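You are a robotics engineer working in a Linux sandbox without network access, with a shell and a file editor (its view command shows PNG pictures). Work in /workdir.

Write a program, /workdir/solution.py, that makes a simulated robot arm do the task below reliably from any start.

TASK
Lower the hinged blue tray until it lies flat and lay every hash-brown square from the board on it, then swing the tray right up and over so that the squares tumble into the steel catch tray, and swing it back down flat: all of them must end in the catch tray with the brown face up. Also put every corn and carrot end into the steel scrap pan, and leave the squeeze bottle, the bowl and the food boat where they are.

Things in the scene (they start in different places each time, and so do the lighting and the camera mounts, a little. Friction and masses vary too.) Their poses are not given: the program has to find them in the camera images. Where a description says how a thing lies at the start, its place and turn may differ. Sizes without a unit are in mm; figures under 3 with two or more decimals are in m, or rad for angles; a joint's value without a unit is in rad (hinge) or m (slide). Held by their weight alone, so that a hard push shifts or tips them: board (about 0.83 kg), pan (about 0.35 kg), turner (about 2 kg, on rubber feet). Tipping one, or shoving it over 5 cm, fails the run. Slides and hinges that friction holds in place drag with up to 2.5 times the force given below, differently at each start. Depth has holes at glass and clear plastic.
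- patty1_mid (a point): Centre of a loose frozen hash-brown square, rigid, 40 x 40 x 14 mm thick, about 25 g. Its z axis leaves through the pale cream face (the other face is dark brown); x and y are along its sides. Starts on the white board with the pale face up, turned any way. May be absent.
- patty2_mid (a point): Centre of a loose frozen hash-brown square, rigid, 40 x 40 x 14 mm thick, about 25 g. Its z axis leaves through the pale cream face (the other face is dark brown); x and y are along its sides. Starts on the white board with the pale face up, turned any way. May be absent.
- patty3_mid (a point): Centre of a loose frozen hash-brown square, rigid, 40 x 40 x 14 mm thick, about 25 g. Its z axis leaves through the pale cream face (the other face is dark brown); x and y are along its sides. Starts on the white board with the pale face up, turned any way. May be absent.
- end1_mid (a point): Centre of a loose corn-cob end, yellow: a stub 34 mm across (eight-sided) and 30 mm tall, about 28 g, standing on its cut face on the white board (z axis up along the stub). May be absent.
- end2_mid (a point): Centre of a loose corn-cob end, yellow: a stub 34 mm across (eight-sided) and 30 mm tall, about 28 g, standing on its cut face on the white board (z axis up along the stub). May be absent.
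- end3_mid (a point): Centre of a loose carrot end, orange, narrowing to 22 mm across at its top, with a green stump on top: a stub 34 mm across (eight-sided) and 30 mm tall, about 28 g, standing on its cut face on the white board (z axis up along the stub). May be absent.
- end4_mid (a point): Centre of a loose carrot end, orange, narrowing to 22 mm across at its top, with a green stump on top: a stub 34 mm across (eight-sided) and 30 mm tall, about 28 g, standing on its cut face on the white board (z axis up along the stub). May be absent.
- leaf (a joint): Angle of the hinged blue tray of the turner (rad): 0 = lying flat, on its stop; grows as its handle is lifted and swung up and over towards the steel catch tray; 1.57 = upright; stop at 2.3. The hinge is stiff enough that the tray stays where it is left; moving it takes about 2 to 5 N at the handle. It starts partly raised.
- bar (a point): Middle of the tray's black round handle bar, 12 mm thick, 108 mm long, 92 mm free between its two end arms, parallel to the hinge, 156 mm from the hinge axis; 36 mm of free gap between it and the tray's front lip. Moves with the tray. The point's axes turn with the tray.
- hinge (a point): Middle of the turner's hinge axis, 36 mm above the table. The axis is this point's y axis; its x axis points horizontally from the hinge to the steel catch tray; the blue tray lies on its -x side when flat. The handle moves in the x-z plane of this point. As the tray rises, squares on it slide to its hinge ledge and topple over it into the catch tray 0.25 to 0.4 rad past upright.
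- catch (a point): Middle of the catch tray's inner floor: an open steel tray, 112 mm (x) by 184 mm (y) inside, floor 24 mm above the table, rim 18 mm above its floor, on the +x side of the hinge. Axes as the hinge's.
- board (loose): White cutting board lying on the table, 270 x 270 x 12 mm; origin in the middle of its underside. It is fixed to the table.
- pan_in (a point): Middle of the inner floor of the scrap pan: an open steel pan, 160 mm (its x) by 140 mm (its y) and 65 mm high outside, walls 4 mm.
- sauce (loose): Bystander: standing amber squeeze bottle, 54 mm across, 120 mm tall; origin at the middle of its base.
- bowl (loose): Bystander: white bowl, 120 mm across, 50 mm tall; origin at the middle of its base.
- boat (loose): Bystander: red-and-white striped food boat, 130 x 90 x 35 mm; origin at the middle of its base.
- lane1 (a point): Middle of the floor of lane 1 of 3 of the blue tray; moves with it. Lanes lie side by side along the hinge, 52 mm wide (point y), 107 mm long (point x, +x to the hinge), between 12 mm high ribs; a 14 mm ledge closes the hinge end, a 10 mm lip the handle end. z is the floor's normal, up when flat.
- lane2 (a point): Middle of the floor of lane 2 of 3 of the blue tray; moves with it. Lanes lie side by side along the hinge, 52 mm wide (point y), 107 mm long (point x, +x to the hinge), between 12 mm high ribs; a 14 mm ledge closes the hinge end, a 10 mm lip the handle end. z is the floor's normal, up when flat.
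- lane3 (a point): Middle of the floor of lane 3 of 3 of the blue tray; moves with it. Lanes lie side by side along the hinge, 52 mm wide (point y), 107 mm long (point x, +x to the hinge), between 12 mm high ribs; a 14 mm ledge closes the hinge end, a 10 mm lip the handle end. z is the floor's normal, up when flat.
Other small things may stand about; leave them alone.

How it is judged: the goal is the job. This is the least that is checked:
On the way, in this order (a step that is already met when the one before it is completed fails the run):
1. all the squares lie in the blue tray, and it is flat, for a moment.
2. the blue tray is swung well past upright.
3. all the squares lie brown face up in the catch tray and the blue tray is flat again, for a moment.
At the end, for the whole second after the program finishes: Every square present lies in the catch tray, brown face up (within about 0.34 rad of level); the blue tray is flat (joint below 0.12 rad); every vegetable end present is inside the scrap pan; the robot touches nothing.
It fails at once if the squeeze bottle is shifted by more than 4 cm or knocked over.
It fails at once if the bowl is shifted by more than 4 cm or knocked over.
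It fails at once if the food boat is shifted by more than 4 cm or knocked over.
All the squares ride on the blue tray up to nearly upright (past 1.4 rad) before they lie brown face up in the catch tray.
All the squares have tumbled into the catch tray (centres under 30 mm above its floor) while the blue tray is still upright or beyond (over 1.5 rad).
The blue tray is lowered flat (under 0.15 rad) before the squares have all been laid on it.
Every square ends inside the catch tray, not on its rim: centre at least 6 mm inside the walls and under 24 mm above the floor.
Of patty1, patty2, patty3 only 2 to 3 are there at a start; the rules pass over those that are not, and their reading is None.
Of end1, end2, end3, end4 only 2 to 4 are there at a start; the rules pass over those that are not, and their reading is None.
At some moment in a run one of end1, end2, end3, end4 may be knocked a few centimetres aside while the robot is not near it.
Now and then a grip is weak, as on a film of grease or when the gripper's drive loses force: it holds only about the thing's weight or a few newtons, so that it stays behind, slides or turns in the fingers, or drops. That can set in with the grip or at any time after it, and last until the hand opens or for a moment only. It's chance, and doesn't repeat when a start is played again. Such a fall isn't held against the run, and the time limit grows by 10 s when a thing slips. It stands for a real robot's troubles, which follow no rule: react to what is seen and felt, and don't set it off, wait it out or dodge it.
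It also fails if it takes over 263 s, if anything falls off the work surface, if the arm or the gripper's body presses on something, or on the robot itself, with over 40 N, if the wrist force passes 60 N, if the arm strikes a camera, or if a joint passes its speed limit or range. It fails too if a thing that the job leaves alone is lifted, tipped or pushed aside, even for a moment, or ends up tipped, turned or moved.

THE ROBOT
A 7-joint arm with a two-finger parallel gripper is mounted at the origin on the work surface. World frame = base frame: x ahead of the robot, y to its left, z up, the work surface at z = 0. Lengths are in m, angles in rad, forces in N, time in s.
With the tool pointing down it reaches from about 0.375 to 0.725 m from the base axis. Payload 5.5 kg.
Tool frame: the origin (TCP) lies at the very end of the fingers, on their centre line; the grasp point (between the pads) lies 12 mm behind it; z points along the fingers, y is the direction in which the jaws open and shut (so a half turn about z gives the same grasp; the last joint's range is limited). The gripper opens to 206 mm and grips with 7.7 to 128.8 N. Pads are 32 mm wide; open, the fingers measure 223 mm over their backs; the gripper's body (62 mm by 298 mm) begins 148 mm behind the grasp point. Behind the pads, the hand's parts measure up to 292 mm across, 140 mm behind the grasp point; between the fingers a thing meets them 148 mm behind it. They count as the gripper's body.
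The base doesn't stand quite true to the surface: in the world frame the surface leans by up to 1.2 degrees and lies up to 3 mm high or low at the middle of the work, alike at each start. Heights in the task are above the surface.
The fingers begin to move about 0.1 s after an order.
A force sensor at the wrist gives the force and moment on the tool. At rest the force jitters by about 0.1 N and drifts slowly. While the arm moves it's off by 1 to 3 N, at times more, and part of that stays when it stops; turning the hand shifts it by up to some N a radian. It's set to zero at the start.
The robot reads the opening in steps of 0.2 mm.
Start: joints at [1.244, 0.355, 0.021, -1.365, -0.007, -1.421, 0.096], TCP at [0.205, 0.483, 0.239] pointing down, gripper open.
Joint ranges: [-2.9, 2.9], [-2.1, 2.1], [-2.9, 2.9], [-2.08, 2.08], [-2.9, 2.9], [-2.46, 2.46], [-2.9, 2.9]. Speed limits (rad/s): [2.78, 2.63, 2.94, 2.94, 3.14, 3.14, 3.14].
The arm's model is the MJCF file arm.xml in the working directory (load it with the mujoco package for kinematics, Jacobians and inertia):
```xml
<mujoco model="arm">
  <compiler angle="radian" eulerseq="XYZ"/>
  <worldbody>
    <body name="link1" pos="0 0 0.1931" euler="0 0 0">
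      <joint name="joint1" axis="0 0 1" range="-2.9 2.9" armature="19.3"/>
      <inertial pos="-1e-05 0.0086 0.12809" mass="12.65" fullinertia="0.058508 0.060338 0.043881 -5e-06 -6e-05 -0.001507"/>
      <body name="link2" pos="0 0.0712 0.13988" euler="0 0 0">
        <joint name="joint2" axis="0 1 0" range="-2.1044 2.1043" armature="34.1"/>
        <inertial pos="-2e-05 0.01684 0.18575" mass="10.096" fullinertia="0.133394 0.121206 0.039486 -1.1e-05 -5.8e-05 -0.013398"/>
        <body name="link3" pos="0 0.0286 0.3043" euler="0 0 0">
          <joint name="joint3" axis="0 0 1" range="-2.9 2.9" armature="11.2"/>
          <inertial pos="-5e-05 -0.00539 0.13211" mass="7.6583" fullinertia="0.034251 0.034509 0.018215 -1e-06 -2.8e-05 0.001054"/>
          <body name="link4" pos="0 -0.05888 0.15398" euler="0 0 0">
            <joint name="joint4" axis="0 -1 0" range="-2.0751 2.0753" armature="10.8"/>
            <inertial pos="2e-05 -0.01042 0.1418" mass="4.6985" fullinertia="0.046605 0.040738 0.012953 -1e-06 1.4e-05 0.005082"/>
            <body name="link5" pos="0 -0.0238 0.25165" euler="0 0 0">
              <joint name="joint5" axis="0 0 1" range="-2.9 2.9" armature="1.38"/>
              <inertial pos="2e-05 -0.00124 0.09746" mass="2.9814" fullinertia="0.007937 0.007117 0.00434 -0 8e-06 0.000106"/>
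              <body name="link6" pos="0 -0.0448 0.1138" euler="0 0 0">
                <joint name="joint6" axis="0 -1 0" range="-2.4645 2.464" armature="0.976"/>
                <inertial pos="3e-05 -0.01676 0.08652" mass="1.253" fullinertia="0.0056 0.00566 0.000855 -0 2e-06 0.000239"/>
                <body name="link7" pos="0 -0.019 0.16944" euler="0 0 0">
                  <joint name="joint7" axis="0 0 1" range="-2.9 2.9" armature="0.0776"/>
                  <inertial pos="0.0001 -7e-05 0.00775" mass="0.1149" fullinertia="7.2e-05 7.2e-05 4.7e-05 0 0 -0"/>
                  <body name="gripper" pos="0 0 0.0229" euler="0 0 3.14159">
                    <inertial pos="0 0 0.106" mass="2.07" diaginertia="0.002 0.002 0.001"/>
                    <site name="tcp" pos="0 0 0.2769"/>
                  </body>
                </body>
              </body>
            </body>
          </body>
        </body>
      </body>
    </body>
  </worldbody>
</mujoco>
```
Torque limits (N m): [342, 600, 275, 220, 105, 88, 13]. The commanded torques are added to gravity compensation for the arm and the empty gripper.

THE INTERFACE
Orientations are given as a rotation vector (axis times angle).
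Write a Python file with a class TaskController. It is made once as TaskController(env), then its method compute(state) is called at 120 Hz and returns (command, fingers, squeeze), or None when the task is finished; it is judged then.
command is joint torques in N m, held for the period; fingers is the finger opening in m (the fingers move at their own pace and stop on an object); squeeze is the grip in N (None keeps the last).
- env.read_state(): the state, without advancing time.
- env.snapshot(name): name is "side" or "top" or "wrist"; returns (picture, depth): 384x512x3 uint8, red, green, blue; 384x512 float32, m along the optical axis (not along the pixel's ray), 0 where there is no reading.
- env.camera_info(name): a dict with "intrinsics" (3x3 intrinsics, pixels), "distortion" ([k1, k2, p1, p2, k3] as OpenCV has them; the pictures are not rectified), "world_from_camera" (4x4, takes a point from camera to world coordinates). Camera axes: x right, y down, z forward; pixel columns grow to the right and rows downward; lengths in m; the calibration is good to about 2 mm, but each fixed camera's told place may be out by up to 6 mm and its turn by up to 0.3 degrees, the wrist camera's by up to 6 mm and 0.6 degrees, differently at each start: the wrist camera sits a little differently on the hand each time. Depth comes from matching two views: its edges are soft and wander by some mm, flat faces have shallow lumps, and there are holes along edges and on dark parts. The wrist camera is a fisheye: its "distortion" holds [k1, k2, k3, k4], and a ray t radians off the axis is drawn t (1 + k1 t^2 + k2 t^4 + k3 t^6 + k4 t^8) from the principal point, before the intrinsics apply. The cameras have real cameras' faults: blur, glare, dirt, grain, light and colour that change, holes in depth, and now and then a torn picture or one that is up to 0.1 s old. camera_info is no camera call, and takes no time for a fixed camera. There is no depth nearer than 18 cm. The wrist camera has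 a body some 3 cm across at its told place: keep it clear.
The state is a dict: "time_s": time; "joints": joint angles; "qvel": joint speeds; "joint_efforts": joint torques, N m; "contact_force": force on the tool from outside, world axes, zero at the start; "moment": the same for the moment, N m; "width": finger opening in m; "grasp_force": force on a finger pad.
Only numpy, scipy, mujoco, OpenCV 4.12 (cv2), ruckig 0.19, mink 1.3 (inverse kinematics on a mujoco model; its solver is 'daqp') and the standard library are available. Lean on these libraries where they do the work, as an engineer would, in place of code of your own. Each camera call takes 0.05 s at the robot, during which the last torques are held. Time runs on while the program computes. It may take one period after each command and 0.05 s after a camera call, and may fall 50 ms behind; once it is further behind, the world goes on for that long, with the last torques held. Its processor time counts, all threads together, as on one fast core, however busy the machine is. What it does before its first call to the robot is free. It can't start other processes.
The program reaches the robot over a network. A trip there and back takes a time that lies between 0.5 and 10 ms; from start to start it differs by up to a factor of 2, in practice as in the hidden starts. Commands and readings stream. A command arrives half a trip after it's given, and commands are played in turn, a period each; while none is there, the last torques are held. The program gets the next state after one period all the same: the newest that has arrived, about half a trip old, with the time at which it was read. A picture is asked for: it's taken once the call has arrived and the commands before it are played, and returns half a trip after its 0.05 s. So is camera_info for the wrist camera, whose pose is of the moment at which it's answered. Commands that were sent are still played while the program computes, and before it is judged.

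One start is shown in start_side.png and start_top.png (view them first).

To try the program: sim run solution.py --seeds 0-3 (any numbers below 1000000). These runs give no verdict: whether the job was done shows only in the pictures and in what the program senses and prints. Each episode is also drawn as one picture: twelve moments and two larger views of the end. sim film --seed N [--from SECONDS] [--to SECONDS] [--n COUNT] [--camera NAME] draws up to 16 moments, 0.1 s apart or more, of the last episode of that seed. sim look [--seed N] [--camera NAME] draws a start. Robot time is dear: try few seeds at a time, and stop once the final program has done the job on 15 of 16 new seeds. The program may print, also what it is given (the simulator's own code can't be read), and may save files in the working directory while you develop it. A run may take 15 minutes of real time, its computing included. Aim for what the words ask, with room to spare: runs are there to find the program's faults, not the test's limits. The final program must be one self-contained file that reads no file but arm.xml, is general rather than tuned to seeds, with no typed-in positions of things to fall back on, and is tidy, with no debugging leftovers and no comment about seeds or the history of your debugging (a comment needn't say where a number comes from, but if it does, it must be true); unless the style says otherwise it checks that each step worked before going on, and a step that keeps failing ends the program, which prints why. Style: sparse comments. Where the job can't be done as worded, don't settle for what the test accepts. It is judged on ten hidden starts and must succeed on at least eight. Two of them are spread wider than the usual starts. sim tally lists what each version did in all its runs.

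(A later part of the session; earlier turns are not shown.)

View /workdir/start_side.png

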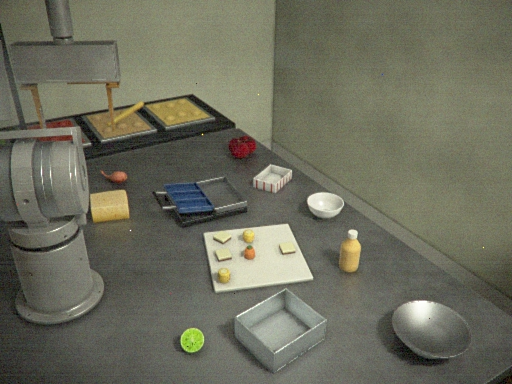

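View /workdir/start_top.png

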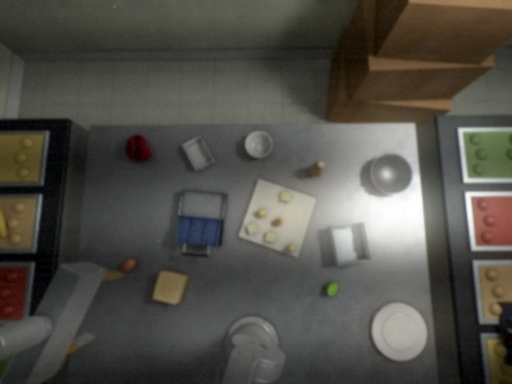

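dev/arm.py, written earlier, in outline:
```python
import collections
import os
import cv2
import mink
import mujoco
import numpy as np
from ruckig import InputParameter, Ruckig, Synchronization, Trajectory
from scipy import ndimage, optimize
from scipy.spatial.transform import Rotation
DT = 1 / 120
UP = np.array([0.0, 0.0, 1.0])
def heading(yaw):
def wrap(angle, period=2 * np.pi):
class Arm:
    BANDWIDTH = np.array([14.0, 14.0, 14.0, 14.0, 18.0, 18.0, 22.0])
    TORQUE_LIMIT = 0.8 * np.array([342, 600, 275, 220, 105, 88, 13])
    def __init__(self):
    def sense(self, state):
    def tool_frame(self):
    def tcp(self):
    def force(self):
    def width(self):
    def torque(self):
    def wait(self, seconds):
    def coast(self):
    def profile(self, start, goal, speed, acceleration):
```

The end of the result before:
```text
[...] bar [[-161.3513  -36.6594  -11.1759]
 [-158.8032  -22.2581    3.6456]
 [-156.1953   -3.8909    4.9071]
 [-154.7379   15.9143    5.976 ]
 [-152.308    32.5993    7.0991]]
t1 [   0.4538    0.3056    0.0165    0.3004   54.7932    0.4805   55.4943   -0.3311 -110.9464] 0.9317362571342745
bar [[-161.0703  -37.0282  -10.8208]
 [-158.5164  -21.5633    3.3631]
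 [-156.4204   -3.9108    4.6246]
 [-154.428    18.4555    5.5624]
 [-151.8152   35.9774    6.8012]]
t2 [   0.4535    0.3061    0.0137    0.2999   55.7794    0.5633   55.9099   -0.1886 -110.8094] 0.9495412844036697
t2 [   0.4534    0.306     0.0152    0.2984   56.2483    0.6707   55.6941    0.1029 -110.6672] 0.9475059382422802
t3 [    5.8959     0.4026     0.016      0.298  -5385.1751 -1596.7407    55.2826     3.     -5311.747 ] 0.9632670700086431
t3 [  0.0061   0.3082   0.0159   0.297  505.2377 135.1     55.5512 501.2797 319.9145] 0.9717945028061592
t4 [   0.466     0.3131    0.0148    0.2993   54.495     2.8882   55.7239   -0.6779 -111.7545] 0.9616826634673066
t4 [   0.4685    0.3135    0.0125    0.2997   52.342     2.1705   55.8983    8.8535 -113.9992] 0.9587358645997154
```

```bash
cd /workdir; cat > solution.py <<'E'
"""Turns the hash-brown squares over with the hinged tray and clears the vegetable ends into the pan.

Things are found in height maps from the wrist camera, whose mount is calibrated at the start.
Positions are in the table frame: the world frame, levelled to the measured work surface.
"""
import collections
import dataclasses

import cv2
import mink
import mujoco
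import numpy as np
from ruckig import InputParameter, Ruckig, Synchronization, Trajectory
from scipy import ndimage, optimize
from scipy.cluster.vq import kmeans2
from scipy.spatial.transform import Rotation

cv2.setNumThreads(1)

DT = 1 / 120
UP = np.array([0.0, 0.0, 1.0])

FULL_OPENING = 0.206
PAD_WIDTH, FINGER_THICKNESS = 0.032, 0.009
EMPTY_WIDTH = 0.007
ITEM_SQUEEZE, BAR_SQUEEZE = 20.0, 35.0
LOOK_REACH = (0.41, 0.69)
CLOSE_LOOK, WIDE_LOOK, ABOVE_TRAY = 0.12, 0.18, 0.24

SQUARE_THICKNESS = 0.014
BOARD_HALF, BOARD_TOP = 0.135, 0.012
PAN_HALF, PAN_FLOOR = np.array([0.08, 0.07]), 0.004
HINGE_HEIGHT, CATCH_FLOOR = 0.036, 0.024
BAR_RADIUS, BAR_DEPTH = 0.156, 0.019
LANES = (-0.056, 0.0, 0.056)
SEAT = -0.05
FLAT, OVER = 0.05, 2.17

# Boxes (x0, x1, y0, y1, z0, z1) about the hinge.
TRAY_BOXES = 1e-3 * np.array(
    [(-114, 0, -86, 86, -3, 0), (-114, -111, -86, 86, 0, 10), (-4, 0, -86, 86, 0, 14)]
    + [(-111, -4, y - 2, y + 2, 0, 12) for y in (-84, -28, 28, 84)])
HANDLE_BOXES = 1e-3 * np.array(
    [(-161, -151, -54, 54, -5, 5), (-156, -114, 46, 54, -4, 4), (-156, -114, -54, -46, -4, 4)])
CATCH_BOXES = 1e-3 * np.array(
    [(0, 115, -95, 95, -16, -12), (112, 115, -95, 95, -12, 6), (0, 115, 92, 95, -12, 6), (0, 115, -95, -92, -12, 6)])

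CELL = 0.002
MAP_ORIGIN, MAP_SHAPE = np.array([0.1, -0.8]), (425, 800)
MAP_XY = MAP_ORIGIN + CELL * np.indices(MAP_SHAPE).transpose(1, 2, 0)


class Failure(Exception):
    pass


def heading(yaw):
    return np.array([np.cos(yaw), np.sin(yaw), 0.0])


def azimuth(xy):
    return np.arctan2(xy[1], xy[0])


def wrap(angle, period=2 * np.pi):
    return (angle + period / 2) % period - period / 2


def disk(radius):
    return cv2.getStructuringElement(cv2.MORPH_ELLIPSE, (2 * round(radius / CELL) + 1,) * 2)


def grow(mask, radius):
    return cv2.dilate(mask.astype(np.uint8), disk(radius)) > 0


def cell_of(xy):
    index = np.clip(np.rint((xy - MAP_ORIGIN) / CELL).astype(int), 0, np.array(MAP_SHAPE) - 1)
    return index[..., 0], index[..., 1]


class Place:
    """A position and a turn on the table."""

    def __init__(self, x, y, yaw):
        self.xy, self.yaw = np.array([x, y]), yaw
        self.axes = np.array([heading(yaw)[:2], heading(yaw + np.pi / 2)[:2]])

    def local(self, xy):
        return (xy - self.xy) @ self.axes.T

    def point(self, local):
        return self.xy + np.asarray(local) @ self.axes

    def covers(self, xy, x0, x1, y0, y1):
        u, v = np.moveaxis(self.local(xy), -1, 0)
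        return (u > x0) & (u < x1) & (v > y0) & (v < y1)

    def surrounds(self, xy, half_x, half_y):
        return self.covers(xy, -half_x, half_x, -half_y, half_y)


class Arm:
    """Follows a tool-down pose (x, y, z, yaw). Motions are generators that step once a period."""

    BANDWIDTH = np.array([17.0, 17.0, 17.0, 17.0, 22.0, 22.0, 26.0])
    FRICTION = np.array([14.0, 24.0, 10.0, 8.0, 4.0, 3.8, 0.5])
    MAX_TORQUE = np.array([342.0, 600.0, 275.0, 220.0, 105.0, 88.0, 13.0])

    def __init__(self):
        self.model = mujoco.MjModel.from_xml_path('arm.xml')
        self.model.opt.gravity[:] = 0
        self.model.jnt_range[:] += [0.06, -0.06]
        self.model.jnt_range[3, 1] = -0.3  # keeps the elbow bent
        self.data = mujoco.MjData(self.model)
        self.config = mink.Configuration(self.model)
        self.tool_task = mink.FrameTask('tcp', 'site', position_cost=10.0, orientation_cost=1.0)
        self.posture_task = mink.PostureTask(self.model, cost=[0, 0, 0.1, 0, 0, 0, 0], gain=0.02)
        self.posture_task.set_target(np.zeros(7))
        self.limits = [mink.ConfigurationLimit(self.model, gain=0.3)]
        self.ruckig = Ruckig(4)
        self.inertia = np.zeros((7, 7))
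        self.integral = np.zeros(7)
        self.forces = collections.deque(maxlen=3)
        self.widths = collections.deque(maxlen=18)
        self.table = mink.SE3.identity()
        self.pose = None
        self.references = None
        self.resting = False
        self.opening, self.squeeze = FULL_OPENING, ITEM_SQUEEZE

    def sense(self, state):
        self.forces.append(np.array(state['contact_force']))
        self.widths.append(state['width'])
        self.data.qpos[:], self.data.qvel[:] = state['joints'], state['qvel']
        mujoco.mj_forward(self.model, self.data)
        if self.pose is None:
            self.config.update(self.data.qpos.copy())
            self.references = collections.deque([self.config.q] * 4, maxlen=4)
            self.pose = np.append(self.tcp, azimuth(self.tool_axes[:, 0]))

    @property
    def tool_axes(self):
        return self.data.site_xmat[0].reshape(3, 3).copy()

    @property
    def tcp(self):
        return self.table.inverse().apply(self.data.site_xpos[0])

    @property
    def force(self):
        return np.mean(self.forces, axis=0)

    @property
    def width(self):
        return self.widths[-1]

    def torque(self):
        if self.resting:
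            self.integral[:] = 0
            return np.zeros(7)
        x = heading(self.pose[3])
        turn = mink.SO3.from_matrix(np.column_stack([x, np.cross(x, UP), -UP]))
        self.tool_task.set_target(self.table @ mink.SE3.from_rotation_and_translation(turn, self.pose[:3]))
        speed = mink.solve_ik(self.config, [self.tool_task, self.posture_task], DT, 'daqp', 1e-4, limits=self.limits)
        self.config.integrate_inplace(speed / max(1.0, np.abs(speed).max() / 2.2), DT)
        self.references.append(self.config.q)
        # The readings arrive late, so the feedback uses the older references.
        q0, q1, q2, q3 = self.references
        error, rate_error = q1 - self.data.qpos, (q2 - q0) / (2 * DT) - self.data.qvel
        w = self.BANDWIDTH
        acceleration = np.clip((q3 - 2 * q2 + q1) / DT**2, -10, 10) + w**2 * error + 1.6 * w * rate_error
        friction = self.FRICTION * np.tanh(((q3 - q2) / DT + 4 * error) / 0.01)
        mujoco.mj_fullM(self.model, self.data, self.inertia)
        self.integral += self.inertia @ (0.15 * w**3 * error) * DT
        self.integral = np.clip(self.integral, -self.FRICTION, self.FRICTION)
        torque = self.inertia @ acceleration + self.data.qfrc_bias + friction + self.integral
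        return np.clip(torque, -0.8 * self.MAX_TORQUE, 0.8 * self.MAX_TORQUE)

    def wait(self, seconds):
        for _ in range(round(seconds / DT)):
            yield

    def rest(self):
        """Leaves the arm to its joint friction, ahead of a camera call or a long computation."""
        self.resting = True
        yield from self.wait(0.08)
        self.resting = False

    def profile(self, start, goal, speed, acceleration):
        request, path = InputParameter(4), Trajectory(4)
        request.current_position, request.target_position = list(start), list(goal)
        request.max_velocity = [speed] * 3 + [1.6]
        request.max_acceleration = [acceleration] * 3 + [5.0]
        request.max_jerk = [8 * acceleration] * 3 + [30.0]
        request.synchronization = Synchronization.Phase
        self.ruckig.calculate(request, path)
        for step in range(1, int(path.duration / DT) + 2):
            yield np.array(path.at_time(min(step * DT, path.duration))[0])

    def move(self, xy, z, yaw=None, speed=0.35, acceleration=1.2):
        goal = np.array([*xy, z, self.pose[3] if yaw is None else yaw])
        for self.pose in self.profile(self.pose, goal, speed, acceleration):
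            yield

    def move_z(self, z, speed=0.25):
        yield from self.move(self.pose[:2], z, speed=speed)

    def descend(self, z, speed, limit=6.0):
        """Goes down to z; returns the height of a contact that stops it first, or None."""
        bias = self.force[2]
        for self.pose in self.profile(self.pose, [*self.pose[:2], z, self.pose[3]], speed, 0.5):
            yield
            if self.force[2] - bias > limit:
                contact = self.tcp[2]
                self.pose[2] = contact + 0.0005
                yield from self.wait(0.15)
                return contact
        return None

    def relevel(self, table):
        start = self.table
        for share in np.linspace(0, 1, 40):
            self.table = start.interpolate(table, np.sin(share * np.pi / 2)**2)
            yield

    def fingers(self, opening, squeeze=ITEM_SQUEEZE):
        """Orders an opening and waits until the fingers have stopped."""
        self.opening, self.squeeze = opening, squeeze
        for step in range(round(4 / DT)):
            yield
            if abs(self.width - opening) < 0.001 or (step * DT > 0.35 and np.ptp(self.widths) < 0.0005):
                return

    def yaws(self, xy, yaw, period):
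        """The equivalents of yaw that the last joint can reach at xy, nearest first."""
        options = azimuth(xy) + wrap(yaw - azimuth(xy), period) + period * np.arange(-2, 3)
        options = options[np.abs(options - azimuth(xy)) < 2.45]
        return sorted(options, key=lambda option: abs(option - self.pose[3]))


View = collections.namedtuple('View', 'points colours pose tool_axes')


class WristCamera:
    """Takes point clouds and calibrates its own mount together with the table plane."""

    def __init__(self, env, arm):
        self.env, self.arm = env, arm
        info = env.camera_info('wrist')
        pixels = np.indices((384, 512))[::-1].transpose(1, 2, 0).reshape(-1, 1, 2).astype(float)
        rays = cv2.fisheye.undistortPoints(pixels, np.array(info['intrinsics']), np.array(info['distortion']))
        self.rays = np.dstack([rays.reshape(384, 512, 2), np.ones((384, 512))]).astype(np.float32)
        self.overhang = (info['world_from_camera'][:3, 3] - arm.tcp) @ arm.tool_axes[:, 0]
        self.fit = np.zeros(8)  # camera turn (3) and shift (2), table lean (2) and height
        self.lift = 0.0  # height error of the camera, found by touch

    def capture(self):
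        pose = np.array(self.env.camera_info('wrist')['world_from_camera'])
        pictures, depths = zip(*(self.env.snapshot('wrist') for _ in range(3)))
        low, middle, high = np.sort(depths, axis=0)
        depth = cv2.medianBlur(np.where(low > 0, middle, high), 3)
        points = self.rays * depth[..., None]
        axis = self.arm.tool_axes[:, 2]
        ahead = points @ (axis @ pose[:3, :3]) + (pose[:3, 3] - self.arm.data.site_xpos[0]) @ axis
        hand = cv2.dilate(((depth > 0) & (ahead < 0.015)).astype(np.uint8), np.ones((9, 9), np.uint8))
        keep = (depth > 0) & (hand == 0)
        return View(points[keep], np.sort(pictures, axis=0)[1][keep], pose, self.arm.tool_axes)

    def table(self, fit=None):
        fit = self.fit if fit is None else fit
        lean = mink.SO3.exp(np.array([fit[5], fit[6], 0.0]))
        return mink.SE3.from_rotation_and_translation(lean, (fit[7] + self.lift) * UP)

    def frame(self, view, fit=None):
        fit = self.fit if fit is None else fit
        pose = view.pose.copy()
        pose[:3, :3] = pose[:3, :3] @ Rotation.from_rotvec(fit[:3]).as_matrix()
        pose[:3, 3] += view.tool_axes[:, :2] @ fit[3:5] + self.lift * UP
        pose = self.table(fit).inverse().as_matrix() @ pose
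        return pose[:3, :3], pose[:3, 3]

    def to_table(self, view, points=None, fit=None):
        turn, origin = self.frame(view, fit)
        return (view.points if points is None else points) @ turn.T + origin

    def to_camera(self, view, point):
        turn, origin = self.frame(view)
        return (point - origin) @ turn

    def table_points(self, view):
        """Camera-frame samples of the lowest large plane in a view."""
        samples = view.points[::53]
        points = self.to_table(view, samples)
        near = np.abs(points[:, 2]) < 0.03
        samples, points = samples[near], points[near]
        if len(points) < 100:
            return samples[:0]
        basis = np.column_stack([points[:, :2], np.ones(len(points))])
        triples = np.random.default_rng(0).integers(len(points), size=(300, 3))
        planes = np.linalg.pinv(basis[triples]) @ points[triples, 2:]
        above = points[:, 2] - planes[..., 0] @ basis.T
        inliers = np.abs(above) < 0.0025
        return samples[inliers[np.argmax(inliers.sum(1) - 4 * (above < -0.005).sum(1))]]

    def calibrate(self, views, landmarks=()):
        """Makes the table level in all views, and the sightings (view, point) of each landmark agree."""
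        grounds = [self.table_points(view) for view in views]
        prior = np.array([0.01] * 3 + [0.006] * 2 + [0.05] * 3)

        def residuals(fit):
            parts = [fit / prior]
            parts += [self.to_table(view, ground, fit)[:, 2] / 0.003 for view, ground in zip(views, grounds)]
            for sightings in landmarks:
                spots = np.array([self.to_table(view, point, fit)[:2] for view, point in sightings])
                parts.append((spots - spots.mean(0)).ravel() / 0.001)
            return np.concatenate(parts)

        self.fit = optimize.least_squares(residuals, self.fit, loss='soft_l1', x_scale=0.01).x

    def height_map(self, views, merge=np.fmin):
        """Height per map cell (nan where unseen) and its colour."""
        merged, colours = np.full(MAP_SHAPE, np.nan, np.float32), np.zeros((*MAP_SHAPE, 3), np.uint8)
        for view in views:
            points = self.to_table(view)
            cells = cell_of(points[:, :2])
            height = np.full(MAP_SHAPE, -1, np.float32)
            np.maximum.at(height, cells, points[:, 2].astype(np.float32))
            height = np.where(height > -1, height, cv2.morphologyEx(height, cv2.MORPH_CLOSE, disk(0.004)))
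            merged = merge(merged, np.where(height > -0.02, height, np.nan))
            colours[cells] = view.colours
        return merged, colours


def patch(x0, x1, y0, y1):
    return np.mgrid[x0:x1:12j, y0:y1:12j].reshape(2, -1).T


def outline(x0, x1, y0, y1, sides=4):
    corners = np.array([(x0, y0), (x1, y0), (x1, y1), (x0, y1), (x0, y0)])
    return np.vstack([np.linspace(a, b, 30) for a, b in zip(corners[:sides], corners[1:])])


def border(half_x, half_y):
    return outline(-half_x, half_x, -half_y, half_y)


# A template is a list of (points, lowest height, greatest height).
BOARD_TEMPLATE = [(patch(-0.11, 0.11, -0.11, 0.11), 0.007, 0.018), (border(0.131, 0.131), 0.007, 0.018),
                  (border(0.139, 0.139), -1, 0.007)]
PAN_TEMPLATE = [(border(*PAN_HALF - 0.002), 0.04, 0.075), (patch(-0.055, 0.055, -0.045, 0.045), -1, 0.012),
                (border(*PAN_HALF + 0.025), -1, 0.02)]
TURNER_TEMPLATE = [(patch(0.015, 0.1, -0.08, 0.08), 0.019, 0.03), (patch(-0.05, -0.008, -0.075, 0.075), 0.031, 0.2),
                   (outline(0.0, 0.114, -0.094, 0.094, 3), 0.02, 0.05), (outline(0.0, 0.135, -0.115, 0.115, 3), -1, 0.016)]


def find_template(name, height, template, period):
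    layers = [((height > low) & (height < high)).astype(np.float32) for _, low, high in template]
    coarse = [cv2.blur(layer, (3, 3))[::3, ::3] for layer in layers]
    candidates = []
    for yaw in np.arange(0, period, 0.08):
        score = 0
        for (points, _, _), layer in zip(template, coarse):
            kernel = np.zeros((69, 69), np.float32)
            offsets = np.rint(Place(0, 0, yaw).point(points) / (3 * CELL)).astype(int) + 34
            np.add.at(kernel, tuple(offsets.T), 1 / len(points))
            score = score + cv2.filter2D(layer, -1, kernel, borderType=cv2.BORDER_CONSTANT)
        candidates.append((score.max(), *MAP_XY[::3, ::3].reshape(-1, 2)[score.argmax()], yaw))
    layers = [cv2.GaussianBlur(layer, (0, 0), 1.2) for layer in layers]

    def mismatch(pose):
        return 1 - np.mean([ndimage.map_coordinates(layer, ((Place(*pose).point(points) - MAP_ORIGIN) / CELL).T, order=1).mean()
                            for (points, _, _), layer in zip(template, layers)])

    start = np.array(max(candidates)[1:])
    simplex = start + np.vstack([np.zeros(3), np.diag([0.004, 0.004, 0.04])])
    best = optimize.minimize(mismatch, start, method='Nelder-Mead', options={'initial_simplex': simplex, 'fatol': 1e-3})
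    if best.fun > 0.45:
        raise Failure(f'cannot find the {name}')
    return Place(*best.x)


def box_distance(points, boxes):
    outside = np.maximum(boxes[:, 0::2] - points[:, None], points[:, None] - boxes[:, 1::2])
    return (np.linalg.norm(np.maximum(outside, 0), axis=2) + np.minimum(outside.max(2), 0)).min(1)


def fit_turner(points, guess):
    """Fits the box model to a cloud; returns the hinge's place, the tray's angle and the share of points explained."""
    points = points[guess.covers(points[:, :2], -0.175, 0.125, -0.1, 0.1) & (points[:, 2] > 0.02)]
    if len(points) < 2000:
        return guess, 0.0, 0.0
    points = points[np.random.default_rng(0).integers(len(points), size=4000)]
    leaf = np.vstack([TRAY_BOXES, HANDLE_BOXES])

    def distances(pose, cloud):
        local = np.column_stack([Place(*pose[:3]).local(cloud[:, :2]), cloud[:, 2] - HINGE_HEIGHT])
        turned = Rotation.from_euler('y', -pose[3]).apply(local)
        return np.minimum(box_distance(turned, leaf), box_distance(local, CATCH_BOXES))

    pose = min(([*guess.xy, guess.yaw, angle] for angle in np.arange(0, 2.31, 0.05)),
               key=lambda pose: np.minimum(np.abs(distances(pose, points[:600])), 0.012).sum())
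    for scale, count in ((0.004, 1200), (0.0015, 4000)):
        result = optimize.least_squares(distances, pose, args=(points[:count],), loss='cauchy', f_scale=scale,
                                        x_scale=[1, 1, 10, 10], ftol=1e-4, max_nfev=20)
        pose = result.x
    return Place(*pose[:3]), pose[3], np.mean(np.abs(result.fun) < 0.003)


Kind = collections.namedtuple('Kind', 'name rise radius min_area')
END = Kind('vegetable end', 0.021, 0.027, 2.5e-4)
SQUARE = Kind('square', 0.006, 0.036, 4.5e-4)


@dataclasses.dataclass
class Item:
    cells: np.ndarray
    xy: np.ndarray
    yaw: float
    base: float
    top: float
    colour: np.ndarray
    flat: bool
    hidden: bool


def split(cells, radius):
    """Divides a blob into the fewest parts of at most that radius."""
    along = (cells - cells.mean(0)) @ np.linalg.eigh(np.cov(cells.T))[1][:, 1]
    for count in range(1, 5):
        seeds = np.array([cells[part].mean(0) for part in np.array_split(np.argsort(along), count)])
        centres, labels = kmeans2(cells, seeds, minit='matrix')
        if np.percentile(np.linalg.norm(cells - centres[labels], axis=1), 98) < radius:
            return [cells[labels == label] for label in range(count)]
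    return []


def find_items(kind, height, colours, support):
    """The blobs that stand out above the known surfaces."""
    mask = cv2.morphologyEx((height - support > kind.rise).astype(np.uint8), cv2.MORPH_OPEN, disk(0.004))
    count, labels = cv2.connectedComponents(mask)
    near_hole = grow(np.isnan(height), 0.004)
    items = []
    for label in range(1, count):
        for cells in split(MAP_XY[labels == label], kind.radius):
            index = cell_of(cells)
            base, top = np.median(support[index]), np.percentile(height[index], 75)
            if len(cells) * CELL**2 < kind.min_area or top - base > 0.06:
                continue
            xy = cells.mean(0)
            offsets = (cells - xy) @ [1, 1j]
            core = np.abs(offsets) <= max(0.014, np.abs(offsets).min())
            flat = np.percentile(np.abs(height[index][core] - base - SQUARE_THICKNESS), 85) < 0.0035
            items.append(Item(cells, xy, np.angle(-np.sum(offsets**4)) / 4, base, top,
                              np.median(colours[index][core], axis=0), flat, near_hole[index].mean() > 0.15))
    return items


def plan_grasp(item, height, yaws):
    """Picks the yaw, opening and fingertip height that keep the fingers clear of the surroundings."""
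    own = np.zeros(MAP_SHAPE, bool)
    own[cell_of(item.cells)] = True
    around = ~grow(own, 0.006) & Place(*item.xy, 0).surrounds(MAP_XY, 0.07, 0.07) & (height > item.base + 0.002)
    obstacles, heights = MAP_XY[around], height[around]
    deepest = max(item.base + 0.003, item.top - 0.029)
    options = []
    for yaw, cost in yaws:
        grasp = Place(*item.xy, yaw)
        span = max(2 * np.abs(grasp.local(item.cells)[:, 1]).max(), 0.034)
        u, v = np.abs(grasp.local(obstacles)).T
        for margin in (0.008, 0.004):
            inner = span / 2 + margin
            gaps = np.maximum(u - PAD_WIDTH / 2, v - inner - FINGER_THICKNESS)
            for tip in np.arange(deepest, max(item.top - 0.005, deepest + 0.001), 0.003):
                clearance = gaps[heights > tip].min(initial=0.01)
                blocked = 0.02 if clearance < 0.001 else 0.0
                options.append((cost + blocked + 0.5 * (span - clearance - margin) + tip, yaw, 2 * inner, tip))
    return min(options)[1:]


class TaskController:
    def __init__(self, env):
        self.env = env
        self.arm = Arm()
        self.camera = None
        self.board = self.pan = self.hinge = None
        self.tray_angle = None
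        self.scenery = self.support = None
        self.counts, self.hints = {}, {}
        self.pale = None
        self.job = self.run()

    def compute(self, state):
        self.arm.sense(state)
        try:
            next(self.job)
        except StopIteration:
            return None
        return self.arm.torque(), self.arm.opening, self.arm.squeeze

    def run(self):
        try:
            self.camera = WristCamera(self.env, self.arm)
            yield from self.survey()
            yield from self.measure_turner()
            yield from self.work_tray(over=False)
            yield from self.clear_ends()
            yield from self.turn_squares()
            if not (yield from self.clear_ends()):
                raise Failure('not all the vegetable ends can be seen in the pan')
            print('Done: the squares are turned and the ends are in the pan.')
        except Failure as failure:
            print(f'Stopped: {failure}.')
        yield from self.arm.move_z(max(self.arm.pose[2], ABOVE_TRAY))
        yield from self.arm.wait(0.2)

    # Looking

    def ceiling(self, xy, radius):
        """The height of the tallest thing beside the straight way to xy."""
        way = np.zeros(MAP_SHAPE, np.uint8)
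        start, goal = (tuple(map(int, cell_of(end)[::-1])) for end in (self.arm.pose[:2], xy))
        cv2.line(way, start, goal, 1, round(2 * radius / CELL))
        return max(self.support[way > 0].max(), 0.05)

    def travel(self, xy, z, yaw):
        """Moves the empty hand over whatever is in the way."""
        arm = self.arm
        clear = self.ceiling(xy, max(arm.width, arm.opening) / 2 + 0.035) + 0.025
        if self.tray_angle is None or self.tray_angle > FLAT:
            clear = max(clear, min(arm.pose[2], ABOVE_TRAY))
        if arm.pose[2] < clear:
            yield from arm.move_z(clear)
        yield from arm.move(xy, max(z, clear), yaw)
        if z < clear:
            yield from arm.move_z(z)

    def snap(self):
        yield from self.arm.wait(0.12)
        yield from self.arm.rest()
        return self.camera.capture()

    def look(self, xy, z, yaw=None):
        """Takes a view with the camera as nearly above xy as the arm's reach allows."""
        if yaw is None:
            yaw = np.clip(self.arm.pose[3], azimuth(xy) - 1.9, azimuth(xy) + 1.9)
        spot = xy - self.camera.overhang * heading(yaw)[:2]
        spot *= np.clip(np.linalg.norm(spot), *LOOK_REACH) / np.linalg.norm(spot)
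        z = max(z, self.ceiling_at(spot) + 0.025)
        yield from self.travel(spot, z, yaw)
        return (yield from self.snap())

    def ceiling_at(self, xy):
        radius = self.arm.opening / 2 + 0.035
        return self.support[Place(*xy, 0).surrounds(MAP_XY, radius, radius)].max()

    def see(self, kind, views):
        height, colours = self.camera.height_map(views)
        return find_items(kind, height, colours, self.support), height

    def sweep(self):
        """Views of the whole reachable table."""
        views = []
        self.arm.opening = FULL_OPENING
        yield from self.arm.move_z(0.3)
        for bearing in np.linspace(0.8, -0.8, 5) * (1 if self.arm.pose[1] > 0 else -1):
            yield from self.arm.move(0.53 * heading(bearing)[:2], 0.3, bearing)
            views.append((yield from self.snap()))
        return views

    def map_scenery(self, views):
        self.scenery = np.nan_to_num(self.camera.height_map(views, np.fmax)[0])
        height = self.camera.height_map(views)[0]
        self.board = find_template('board', height, BOARD_TEMPLATE, np.pi / 2)
        self.pan = find_template('scrap pan', self.scenery, PAN_TEMPLATE, np.pi)
        self.hinge = find_template('turner', height, TURNER_TEMPLATE, 2 * np.pi)
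        self.scenery[self.board.surrounds(MAP_XY, BOARD_HALF, BOARD_HALF) & (self.scenery < 0.055)] = 0
        self.scenery[self.hinge.covers(MAP_XY, -0.18, 0.125, -0.105, 0.105)] = 0
        self.scenery[self.pan.surrounds(MAP_XY, *PAN_HALF - 0.008)] = 0
        self.scenery = cv2.dilate(np.where(self.scenery > 0.006, self.scenery, 0), disk(0.006))
        self.map_support()

    def map_support(self):
        """Heights of everything but the loose items, with the tray flat."""
        support = self.scenery.copy()
        surfaces = [(self.board.surrounds(MAP_XY, BOARD_HALF + 0.003, BOARD_HALF + 0.003), BOARD_TOP),
                    (self.pan.surrounds(MAP_XY, *PAN_HALF), PAN_FLOOR),
                    (self.hinge.covers(MAP_XY, -0.125, 0.125, -0.105, 0.105), CATCH_FLOOR)]
        for region, top in surfaces:
            support[region] = np.maximum(support[region], top)
        near = self.hinge.surrounds(MAP_XY, 0.18, 0.11)
        xy, tops = MAP_XY[near], support[near]
        for box in np.vstack([TRAY_BOXES, HANDLE_BOXES, CATCH_BOXES]):
            region = self.hinge.covers(xy, *box[:4] + [-0.003, 0.003, -0.003, 0.003])
            tops[region] = np.maximum(tops[region], HINGE_HEIGHT + box[5])
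        support[near] = tops
        self.support = support

    def board_items(self, views):
        """The ends and the squares on the board."""
        height, colours = self.camera.height_map(views)
        ends = find_items(END, height, colours, self.support)
        for end in ends:
            height[np.linalg.norm(MAP_XY - end.xy, axis=2) < 0.024] = BOARD_TOP
        squares = [item for item in find_items(SQUARE, height, colours, self.support) if item.flat]
        return [[item for item in items if self.board.surrounds(item.xy, BOARD_HALF, BOARD_HALF)] for items in (ends, squares)]

    def landmarks(self, views):
        groups = []
        for view in views:
            height = self.camera.height_map([view])[0]
            for item in sum(self.board_items([view]), []):
                if item.hidden:
                    continue
                crown = item.cells[height[cell_of(item.cells)] > item.top - 0.005].mean(0)
                sighting = view, self.camera.to_camera(view, np.append(crown, item.top))
                group = next((group for xy, group in groups if np.linalg.norm(xy - item.xy) < 0.025), None)
                if group is None:
                    groups.append((item.xy, [sighting]))
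                else:
                    group.append(sighting)
        return [group for _, group in groups if len(group) > 1]

    def survey(self):
        arm, camera = self.arm, self.camera
        views = yield from self.sweep()
        camera.calibrate(views)
        self.map_scenery(views)
        yield from arm.relevel(camera.table())
        close = []
        for turn in (-1.6, -0.5, 0.5, 1.6):
            yaw = azimuth(self.board.xy) + turn
            close.append((yield from self.look(self.board.xy + 0.02 * heading(yaw)[:2], WIDE_LOOK, yaw)))
        landmarks = self.landmarks(close)
        if len(landmarks) < 2:
            raise Failure('too few things seen on the board to calibrate the camera')
        camera.calibrate(views + close, landmarks)
        self.map_scenery(views + close)
        ends, squares = self.board_items(close)
        if not squares:
            raise Failure('no squares seen on the board')
        for kind, items in ((END, ends), (SQUARE, squares)):
            self.counts[kind], self.hints[kind] = len(items), [item.xy for item in items]
        self.pale = np.median([square.colour for square in squares], axis=0)
        print(f'Found {len(squares)} squares and {len(ends)} vegetable ends.')
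        yield from arm.relevel(camera.table())
        yield from self.touch_board(camera.height_map(close[-2:], np.fmax)[0])

    def touch_board(self, height):
        """Finds the camera's height error by touching a bare spot of the board."""
        arm = self.arm
        bare = self.board.surrounds(MAP_XY, BOARD_HALF, BOARD_HALF) & (np.abs(height - BOARD_TOP) < 0.005)
        room = np.minimum(cv2.distanceTransform(bare.astype(np.uint8), cv2.DIST_L2, 5) * CELL, 0.045)
        spot = MAP_XY.reshape(-1, 2)[np.argmax(room - 0.1 * np.abs(np.linalg.norm(MAP_XY, axis=2) - 0.53))]
        yield from arm.rest()
        arm.opening = 0.01
        yield from self.travel(spot, 0.08, arm.pose[3])
        yield from arm.fingers(0.01)
        yield from arm.move_z(BOARD_TOP + 0.013, 0.12)
        yield from arm.wait(0.2)
        contact = yield from arm.descend(BOARD_TOP - 0.012, 0.008, 3.0)
        yield from arm.move_z(0.08)
        if contact is None:
            raise Failure('the board is not where the camera sees it')
        self.camera.lift += contact - BOARD_TOP
        yield from arm.relevel(self.camera.table())

    # The tray

    def tray_yaw(self):
        return self.hinge.yaw + wrap(azimuth(self.hinge.xy) + 1.2 - self.hinge.yaw - np.pi / 2, np.pi) * 0 + self._tray_turn()

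    def measure_turner(self):
        arm, views = self.arm, []
        self.tray_angle = None
        arm.opening = 0.14
        yield from arm.move_z(ABOVE_TRAY)
        for spots in ([(0.03, 0.01), (-0.08, 0.01)], [(-0.12, -0.04), (0.08, -0.04)]):
            for spot in spots:
                views.append((yield from self.look(self.hinge.point(spot), ABOVE_TRAY, self.tray_yaw())))
            hinge, angle, share = fit_turner(np.vstack([self.camera.to_table(view) for view in views]), self.hinge)
            if share > 0.6:
                self.hinge, self.tray_angle = hinge, angle
                self.map_support()
                return views
        raise Failure('cannot make out the turner')

    def arc(self, angle):
        """The unit vectors along the handle and along its way up, at a tray angle."""
        x = heading(self.hinge.yaw)
        return np.sin(angle) * UP - np.cos(angle) * x, np.cos(angle) * UP + np.sin(angle) * x

    def swing(self, over):
        """Grips the bar, swings the tray over if asked, and lays it flat. Returns whether it went over."""
        arm = self.arm
        centre = np.append(self.hinge.xy, HINGE_HEIGHT - BAR_DEPTH)
        axis = heading(self.hinge.yaw + np.pi / 2)
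        angle, give, load = max(self.tray_angle, 0.0), np.zeros(2), 0.0
        tip = centre + BAR_RADIUS * self.arc(angle)[0]
        arm.opening = 0.034
        yield from arm.move(tip[:2], ABOVE_TRAY, self.tray_yaw())
        yield from arm.fingers(0.034)
        yield from arm.move_z(tip[2] + 0.035)
        yield from arm.wait(0.1)
        if (yield from arm.descend(tip[2], 0.04)) is not None:
            return False
        yield from arm.wait(0.15)
        bias = arm.force

        def follow():
            """Sets the pose on the arc, yielding to forces across it."""
            nonlocal give, load
            radial, tangent = self.arc(angle)
            force = arm.force - bias
            across = np.array([force @ radial, force @ axis])
            gains = np.array([0.0007 + 0.0012 * np.cos(angle)**2, 0.001])
            give = np.clip(give + gains * (across - np.clip(across, -1.5, 1.5)) * DT, -0.02, 0.02)
            load = force @ tangent
            arm.pose[:3] = centre + (BAR_RADIUS + give[0]) * radial + give[1] * axis
            return arm.width > EMPTY_WIDTH and np.linalg.norm(force) < 28

        def turn_to(goal, speed, stop_load=np.inf):
            nonlocal angle
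            for angle, *_ in arm.profile([angle, 0, 0, 0], [goal, 0, 0, 0], speed, 1.0):
                if not follow():
                    return False
                if load > stop_load:
                    break
                yield
            return True

        def hold(steps):
            for _ in steps:
                held = follow()
                yield
            return held

        held = yield from hold(arm.fingers(0.0, BAR_SQUEEZE))
        went_over = False
        if held and over:
            went_over = held = (yield from turn_to(1.6, 0.55)) and (yield from turn_to(OVER, 0.35))
            held = held and (yield from hold(arm.wait(0.6)))
        if held and (yield from turn_to(min(angle, 0.09), 0.55)):
            yield from turn_to(-0.12, 0.06, max(load, 3.0) + 5.0)
        arm.pose[:3] = arm.tcp
        yield from arm.fingers(0.034)
        return went_over

    def work_tray(self, over):
        """Leaves the tray flat, after swinging it over if asked; returns views of the result."""
        for _ in range(6):
            if (yield from self.swing(over)):
                over = False
            views = yield from self.measure_turner()
            if not over and self.tray_angle < FLAT:
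                return views
            print(f'The tray stands at {self.tray_angle:.2f} rad; gripping it again.')
        raise Failure('the tray will not follow the hand')

    # Loose items

    def close_look(self, kind, xy, wanted):
        """Looks straight down on the wanted item nearest to xy; returns it and the height map, or None."""
        views = []
        for attempt in range(3):
            aside = 0.04 * len(views) * heading(self.arm.pose[3] + np.pi / 2 + 2.0 * attempt)[:2]
            view = yield from self.look(xy + aside, CLOSE_LOOK)
            items, height = self.see(kind, views + [view])
            item = min(filter(wanted, items), key=lambda item: np.linalg.norm(item.xy - xy), default=None)
            if item is None:
                return None
            if np.linalg.norm(item.xy - xy) < 0.04:
                if not item.hidden:
                    break
                views.append(view)
            xy = item.xy
        return item, height

    def next_item(self, kind, wanted):
        hints = self.hints[kind]
        while hints:
            hints.sort(key=lambda xy: -np.linalg.norm(xy - self.arm.pose[:2]))
            self.arm.opening = 0.09
            found = yield from self.close_look(kind, hints.pop(), wanted)
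            if found:
                hints[:] = [xy for xy in hints if np.linalg.norm(xy - found[0].xy) > 0.02]
                return found
        return None

    def transfer(self, kind, item, height, target, floor, target_yaw):
        """Picks an item up and sets it down; notes where to look for it if it is lost on the way."""
        arm = self.arm
        angles = item.yaw + np.pi / (2 if kind is SQUARE else 8) * np.arange(2 if kind is SQUARE else 8)
        yaws = [arm.yaws(item.xy, angle, np.pi)[0] for angle in angles]
        yaw, opening, tip = plan_grasp(item, height, [(yaw, 0.001 * abs(yaw - arm.pose[3])) for yaw in yaws])
        hang = tip - item.base
        yield from arm.rest()
        arm.opening = opening
        yield from self.travel(item.xy, max(item.top + 0.035, 0.075), yaw)
        yield from arm.fingers(opening)
        yield from arm.move_z(item.top + 0.008, 0.15)
        contact = yield from arm.descend(tip, 0.04)
        if contact is None or contact < item.top - 0.005:
            yield from arm.wait(0.1)
            yield from arm.fingers(0.0)
        hang += arm.pose[2] - tip
        carry = self.ceiling(target, 0.05) + hang + 0.015
        target_yaw = arm.yaws(target, target_yaw, np.pi)[0]
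        last_held = item.xy

        def carrying(motion):
            nonlocal last_held
            for _ in motion:
                if arm.width > max(arm.widths) - 0.002 and arm.width > EMPTY_WIDTH:
                    last_held = arm.tcp[:2]
                yield
            return arm.opening == 0 and arm.width > EMPTY_WIDTH

        held = ((yield from carrying(arm.move_z(carry, 0.15)))
                and (yield from carrying(arm.move(target, carry, target_yaw, 0.25, 0.7)))
                and (yield from carrying(arm.move_z(min(carry, floor + hang + 0.025), 0.15)))
                and (yield from carrying(arm.descend(floor + hang + 0.001, 0.03, 5.0))))
        if held:
            yield from arm.fingers(arm.width + 0.012)
        else:
            print(f'Lost hold of a {kind.name}; looking for it.')
            self.hints[kind].append(last_held)
        yield from arm.move_z(max(carry, 0.09))
        return held

    def in_pan(self, item):
        return self.pan.surrounds(item.xy, *PAN_HALF)

    def clear_ends(self):
        """Puts the ends in the pan; returns whether all of them are seen there."""
        def stray(item):
            return not self.in_pan(item)

        slots = [self.pan.point(slot) for slot in ((0.034, 0.026), (-0.034, -0.026), (0.034, -0.026), (-0.034, 0.026))]
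        delivered, swept = 0, False
        for _ in range(self.counts[END] + 9):
            found = yield from self.next_item(END, stray)
            if found:
                delivered += yield from self.transfer(END, *found, slots[delivered % 4], PAN_FLOOR, self.pan.yaw + np.pi / 2)
                continue
            self.arm.opening = 0.14
            views = [(yield from self.look(self.pan.xy, WIDE_LOOK)), (yield from self.look(self.board.xy, WIDE_LOOK))]
            ends = self.see(END, views)[0]
            complete = sum(map(self.in_pan, self.see(END, views[:1])[0])) >= self.counts[END]
            if not complete and not any(map(stray, ends)) and not swept:
                swept = True
                ends = self.see(END, (yield from self.sweep()))[0]
            self.hints[END] = [end.xy for end in ends
                               if stray(end) and (not complete or self.board.surrounds(end.xy, BOARD_HALF, BOARD_HALF))]
            if not self.hints[END]:
                return complete
        raise Failure('a vegetable end cannot be got into the pan')

    def seated(self, square):
        x, y = self.hinge.local(square.xy)
        return (square.flat and -0.1 < x < -0.015 and np.abs(y - np.array(LANES)).min() < 0.01
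                and abs(wrap(square.yaw - self.hinge.yaw, np.pi / 2)) < 0.3)

    def turned(self, square):
        red, green = square.colour[:2] / self.pale[:2]
        return square.flat and self.hinge.covers(square.xy, 0.008, 0.104, -0.084, 0.084) and green < 0.85 * red

    def load_squares(self, finished):
        """Seats every square that isn't finished in a lane of its own."""
        def placed(item):
            return self.seated(item) or finished(item)

        def stray(item):
            return not placed(item) and not self.in_pan(item)

        squares, swept = [], False
        for _ in range(self.counts[SQUARE] + 9):
            self.arm.opening = 0.12
            views = [(yield from self.look(self.hinge.point((-0.02, 0.0)), CLOSE_LOOK + 0.02, self.tray_yaw()))]
            squares = self.see(SQUARE, views)[0]
            if any(square.hidden for square in squares):
                views.append((yield from self.look(self.hinge.point((-0.07, 0.03)), CLOSE_LOOK + 0.02)))
                squares = self.see(SQUARE, views)[0]
            if sum(map(placed, squares)) >= self.counts[SQUARE]:
                return
            self.hints[SQUARE] += [square.xy for square in squares if stray(square)]
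            found = yield from self.next_item(SQUARE, stray)
            if found:
                taken = [self.hinge.local(square.xy)[1] for square in squares
                         if np.linalg.norm(square.xy - found[0].xy) > 0.02
                         and self.hinge.covers(square.xy, -0.12, 0.12, -0.1, 0.1) and (placed(square) or square.base > 0.03)]
                lane = max(LANES, key=lambda y: min((abs(y - other) for other in taken), default=-y))
                yield from self.transfer(SQUARE, *found, self.hinge.point((SEAT, lane)), HINGE_HEIGHT, self.hinge.yaw + np.pi / 2)
            elif not swept:
                swept = True
                self.hints[SQUARE] = [item.xy for item in self.see(SQUARE, (yield from self.sweep()))[0] if stray(item)]
            else:
                raise Failure('a square cannot be found')
        raise Failure('a square cannot be laid in the tray')

    def turn_squares(self):
        for attempt in range(3):
            yield from self.load_squares(self.turned if attempt else lambda square: False)
            views = yield from self.work_tray(over=True)
            if sum(map(self.turned, self.see(SQUARE, views)[0])) >= self.counts[SQUARE]:
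                return
            print('Not every square lies brown face up in the catch tray; trying again.')
        raise Failure('a square keeps landing wrongly')
E
python - <<'E'
s=open('solution.py').read()
s=s.replace("""        return self.hinge.yaw + wrap(azimuth(self.hinge.xy) + 1.2 - self.hinge.yaw - np.pi / 2, np.pi) * 0 + self._tray_turn()
""","""        \"\"\"The hand's yaw with the jaws across the bar.\"\"\"
        middle = azimuth(self.hinge.xy) + 0.6
        return middle + wrap(self.hinge.yaw + np.pi / 2 - middle, np.pi)
""")
open('solution.py','w').write(s)
E
cat > dev/tail.py <<'E'


import pickle,os,time,traceback
np.set_printoptions(precision=4,suppress=True,linewidth=170)
_T=TaskController
_now=[0.]; _ev=[]; _views=[]
_print=print
def print(*a):
    _print(f'[{_now[0]:6.1f}]',*a); _ev.append((_now[0],a))
_cap=WristCamera.capture
def capture(self):
    v=_cap(self); _views.append((_now[0],tuple(v))); return v
WristCamera.capture=capture
_ft=fit_turner
def fit_turner(*a):
    r=_ft(*a); print('turner',r[0].xy,round(r[0].yaw,4),round(r[1],3),round(r[2],2)); return r
class TaskController(_T):
    def __init__(s,env):
        super().__init__(env); s.log=[]
    def see(s,kind,views):
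        r=super().see(kind,views)
        _ev.append((_now[0],('see',kind.name,[(i.xy.round(4),round(float(i.yaw),2),round(float(i.base),4),round(float(i.top),4),i.colour,bool(i.flat),bool(i.hidden),len(i.cells),s.hinge.local(i.xy).round(4)) for i in r[0]])))
        return r
    def touch_board(s,h):
        yield from super().touch_board(h); print('fit',s.camera.fit,'lift',round(s.camera.lift,4),'board',s.board.xy,'pan',s.pan.xy)
    def transfer(s,kind,item,*a):
        t=_now[0]; r=yield from super().transfer(kind,item,*a); _ev.append((t,('transfer',kind.name,item.xy,r,_now[0]))); return r
    def swing(s,over):
        t=_now[0]; r=yield from super().swing(over); _ev.append((t,('swing',over,r,_now[0],s.hinge.xy,s.hinge.yaw))); return r
    def compute(s,st):
        _now[0]=st['time_s']
        try: r=super().compute(st)
        except Exception:
            _print(traceback.format_exc()); r=None
        a=s.arm
        if r is not None:
            s.log.append(np.r_[st['time_s'],a.pose,a.tcp,st['contact_force'],st['width'],st['grasp_force'],a.opening,st['joints'],r[0]])
        if r is None or np.linalg.norm(st['contact_force'])>55:
            pl=lambda p:None if p is None else (*p.xy,p.yaw)
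            f=f'/workdir/data/r_{int(time.time())%100000}_{os.getpid()}.pkl'
            pickle.dump(dict(log=np.array(s.log),ev=_ev,views=_views,fit=s.camera.fit,lift=s.camera.lift,board=pl(s.board),pan=pl(s.pan),hinge=pl(s.hinge),support=s.support,scenery=s.scenery,pale=s.pale),open(f,'wb')); _print(f)
        return r
E
cat > dev/go.sh <<'E'
cd /workdir; cat solution.py dev/tail.py > dev/traced.py; sim run dev/traced.py --seeds $1
E
cat > dev/off.py <<'E'
import sys,glob,pickle,time;sys.path.insert(0,'.')
from solution import *
np.set_printoptions(precision=4,suppress=True,linewidth=170)
D=pickle.load(open(glob.glob('data/s0*')[0],'rb'));S=D['shots'][3:]
class Env:
    def camera_info(s,n): return s.cur['info']
    def snapshot(s,n): return s.cur['rgb'],s.cur['depth']
env=Env();c=TaskController(env)
def setup(s):
    env.cur=s;c.arm.data.site_xpos[0]=s['tool'][:3,3];c.arm.data.site_xmat[0]=s['tool'][:3,:3].ravel()
setup(S[0]);c.camera=cam=WristCamera(env,c.arm);V={}
for s in S[::2]:
    setup(s);t=time.time();V[s['name']]=cam.capture()
print('cap',time.time()-t)
views=list(V.values());t=time.time();cam.calibrate(views);print(cam.fit,time.time()-t)
t=time.time();c.map_scenery(views);print(time.time()-t,[(p.xy,p.yaw) for p in (c.board,c.pan,c.hinge)])
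close=[V[k] for k in ('b1','b2','b3')];t=time.time();L=c.landmarks(close);cam.calibrate(views,L);print(cam.fit,time.time()-t)
for g in L: print(np.array([cam.to_table(*x) for x in g]).ravel())
c.map_scenery(views)
for k in c.board_items(close):
    for i in k: print(i.xy,i.yaw,i.top,i.base,i.colour,i.flat,i.hidden,len(i.cells),plan_grasp(i,cam.height_map(close)[0],[(y,0) for y in i.yaw+np.arange(8)*np.pi/8]))
for k in ('t1','t2','t3','t4'):
    t=time.time();r=fit_turner(cam.to_table(V[k]),c.hinge);print(r[0].xy,r[0].yaw,r[1:],time.time()-t)
f=lambda h:cv2.applyColorMap(np.clip((np.nan_to_num(h,nan=-1)+.01)/.1*255,0,255).astype(np.uint8),cv2.COLORMAP_TURBO)[::-1,::-1]
cv2.imwrite('m1.png',np.vstack([f(cam.height_map(views)[0]),f(c.support)]))
E
python dev/off.py
```

View /workdir/m1.png

```text
cap 0.0392003059387207
[ 0.0032  0.0026 -0.0005  0.0024  0.0007 -0.0178 -0.0026  0.0003] 0.2931218147277832
2.089966297149658 [(array([ 0.5232, -0.033 ]), np.float64(1.3192018486510477)), (array([ 0.4521, -0.4177]), np.float64(-0.03434478669676192)), (array([0.452, 0.314]), np.float64(6.2832238092607415))]
[ 0.0034  0.0025 -0.0001  0.0021  0.0048 -0.0178 -0.0026  0.0003] 0.3835740089416504
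[ 0.4703 -0.0913  0.0448  0.4703 -0.0912  0.0442  0.4707 -0.0906  0.0446]
[0.5884 0.0495 0.0437 0.5878 0.05   0.0448 0.5878 0.0499 0.0444]
[ 0.6056 -0.0321  0.0423  0.6059 -0.0316  0.0427  0.6046 -0.0323  0.0428]
[ 0.5329 -0.063   0.0262  0.5318 -0.0634  0.026   0.5322 -0.0632  0.0259]
[ 0.6021 -0.1246  0.0263  0.6025 -0.1244  0.0265  0.6029 -0.1251  0.0262]
[ 0.43   -0.0253  0.0425  0.4309 -0.024   0.0423]
[ 0.4295 -0.025 ] 0.4071574637382036 0.0421514 0.012 [110.5 104.   64.5] False False 200 (np.float64(2.7633519539305484), 0.05, np.float64(0.024000002071261406))
[ 0.4701 -0.0914] 0.399734315172601 0.044057768 0.012 [63. 56. 36.] False False 139 (np.float64(2.7559288053649458), 0.05, np.float64(0.018057769164443016))
[0.5875 0.049 ] 0.07974707482306714 0.044009883 0.012 [71.5 64.  39. ] False False 128 (np.float64(0.07974707482306714), 0.05, np.float64(0.027009885758161545))
[ 0.6054 -0.0317] 0.214214681831862 0.042254172 0.012 [101.  93.  54.] False False 215 (np.float64(0.9996128452293103), 0.05, np.float64(0.015000000596046448))
[0.4688 0.0865] -0.04563592609130647 0.026134653 0.012 [130.  128.5 103. ] True False 450 (np.float64(-0.04563592609130647), np.float64(0.06023408289991768), np.float64(0.015000000596046448))
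[ 0.5323 -0.0635] 0.44063336854007995 0.025716944 0.012 [101. 101.  84.] True False 408 (np.float64(2.0114296953349764), np.float64(0.05760771147828102), np.float64(0.015000000596046448))
[ 0.6027 -0.1252] 0.045955359702808014 0.02593237 0.012 [103. 103.  85.] True False 390 (np.float64(0.045955359702808014), np.float64(0.05790761356105482), np.float64(0.015000000596046448))
[0.4592 0.3095] 6.293211862253665 (np.float64(0.33455616245236264), np.float64(0.968)) 0.3581230640411377
[0.4592 0.3093] 6.298625123113735 (np.float64(0.3394284157113089), np.float64(0.97175)) 0.34470367431640625
[0.4588 0.31  ] 6.2937116168618745 (np.float64(0.3365164832488739), np.float64(0.98925)) 0.31447887420654297
[0.4592 0.3096] 6.292203670896769 (np.float64(0.3033484271851879), np.float64(0.9845)) 0.2400057315826416
```

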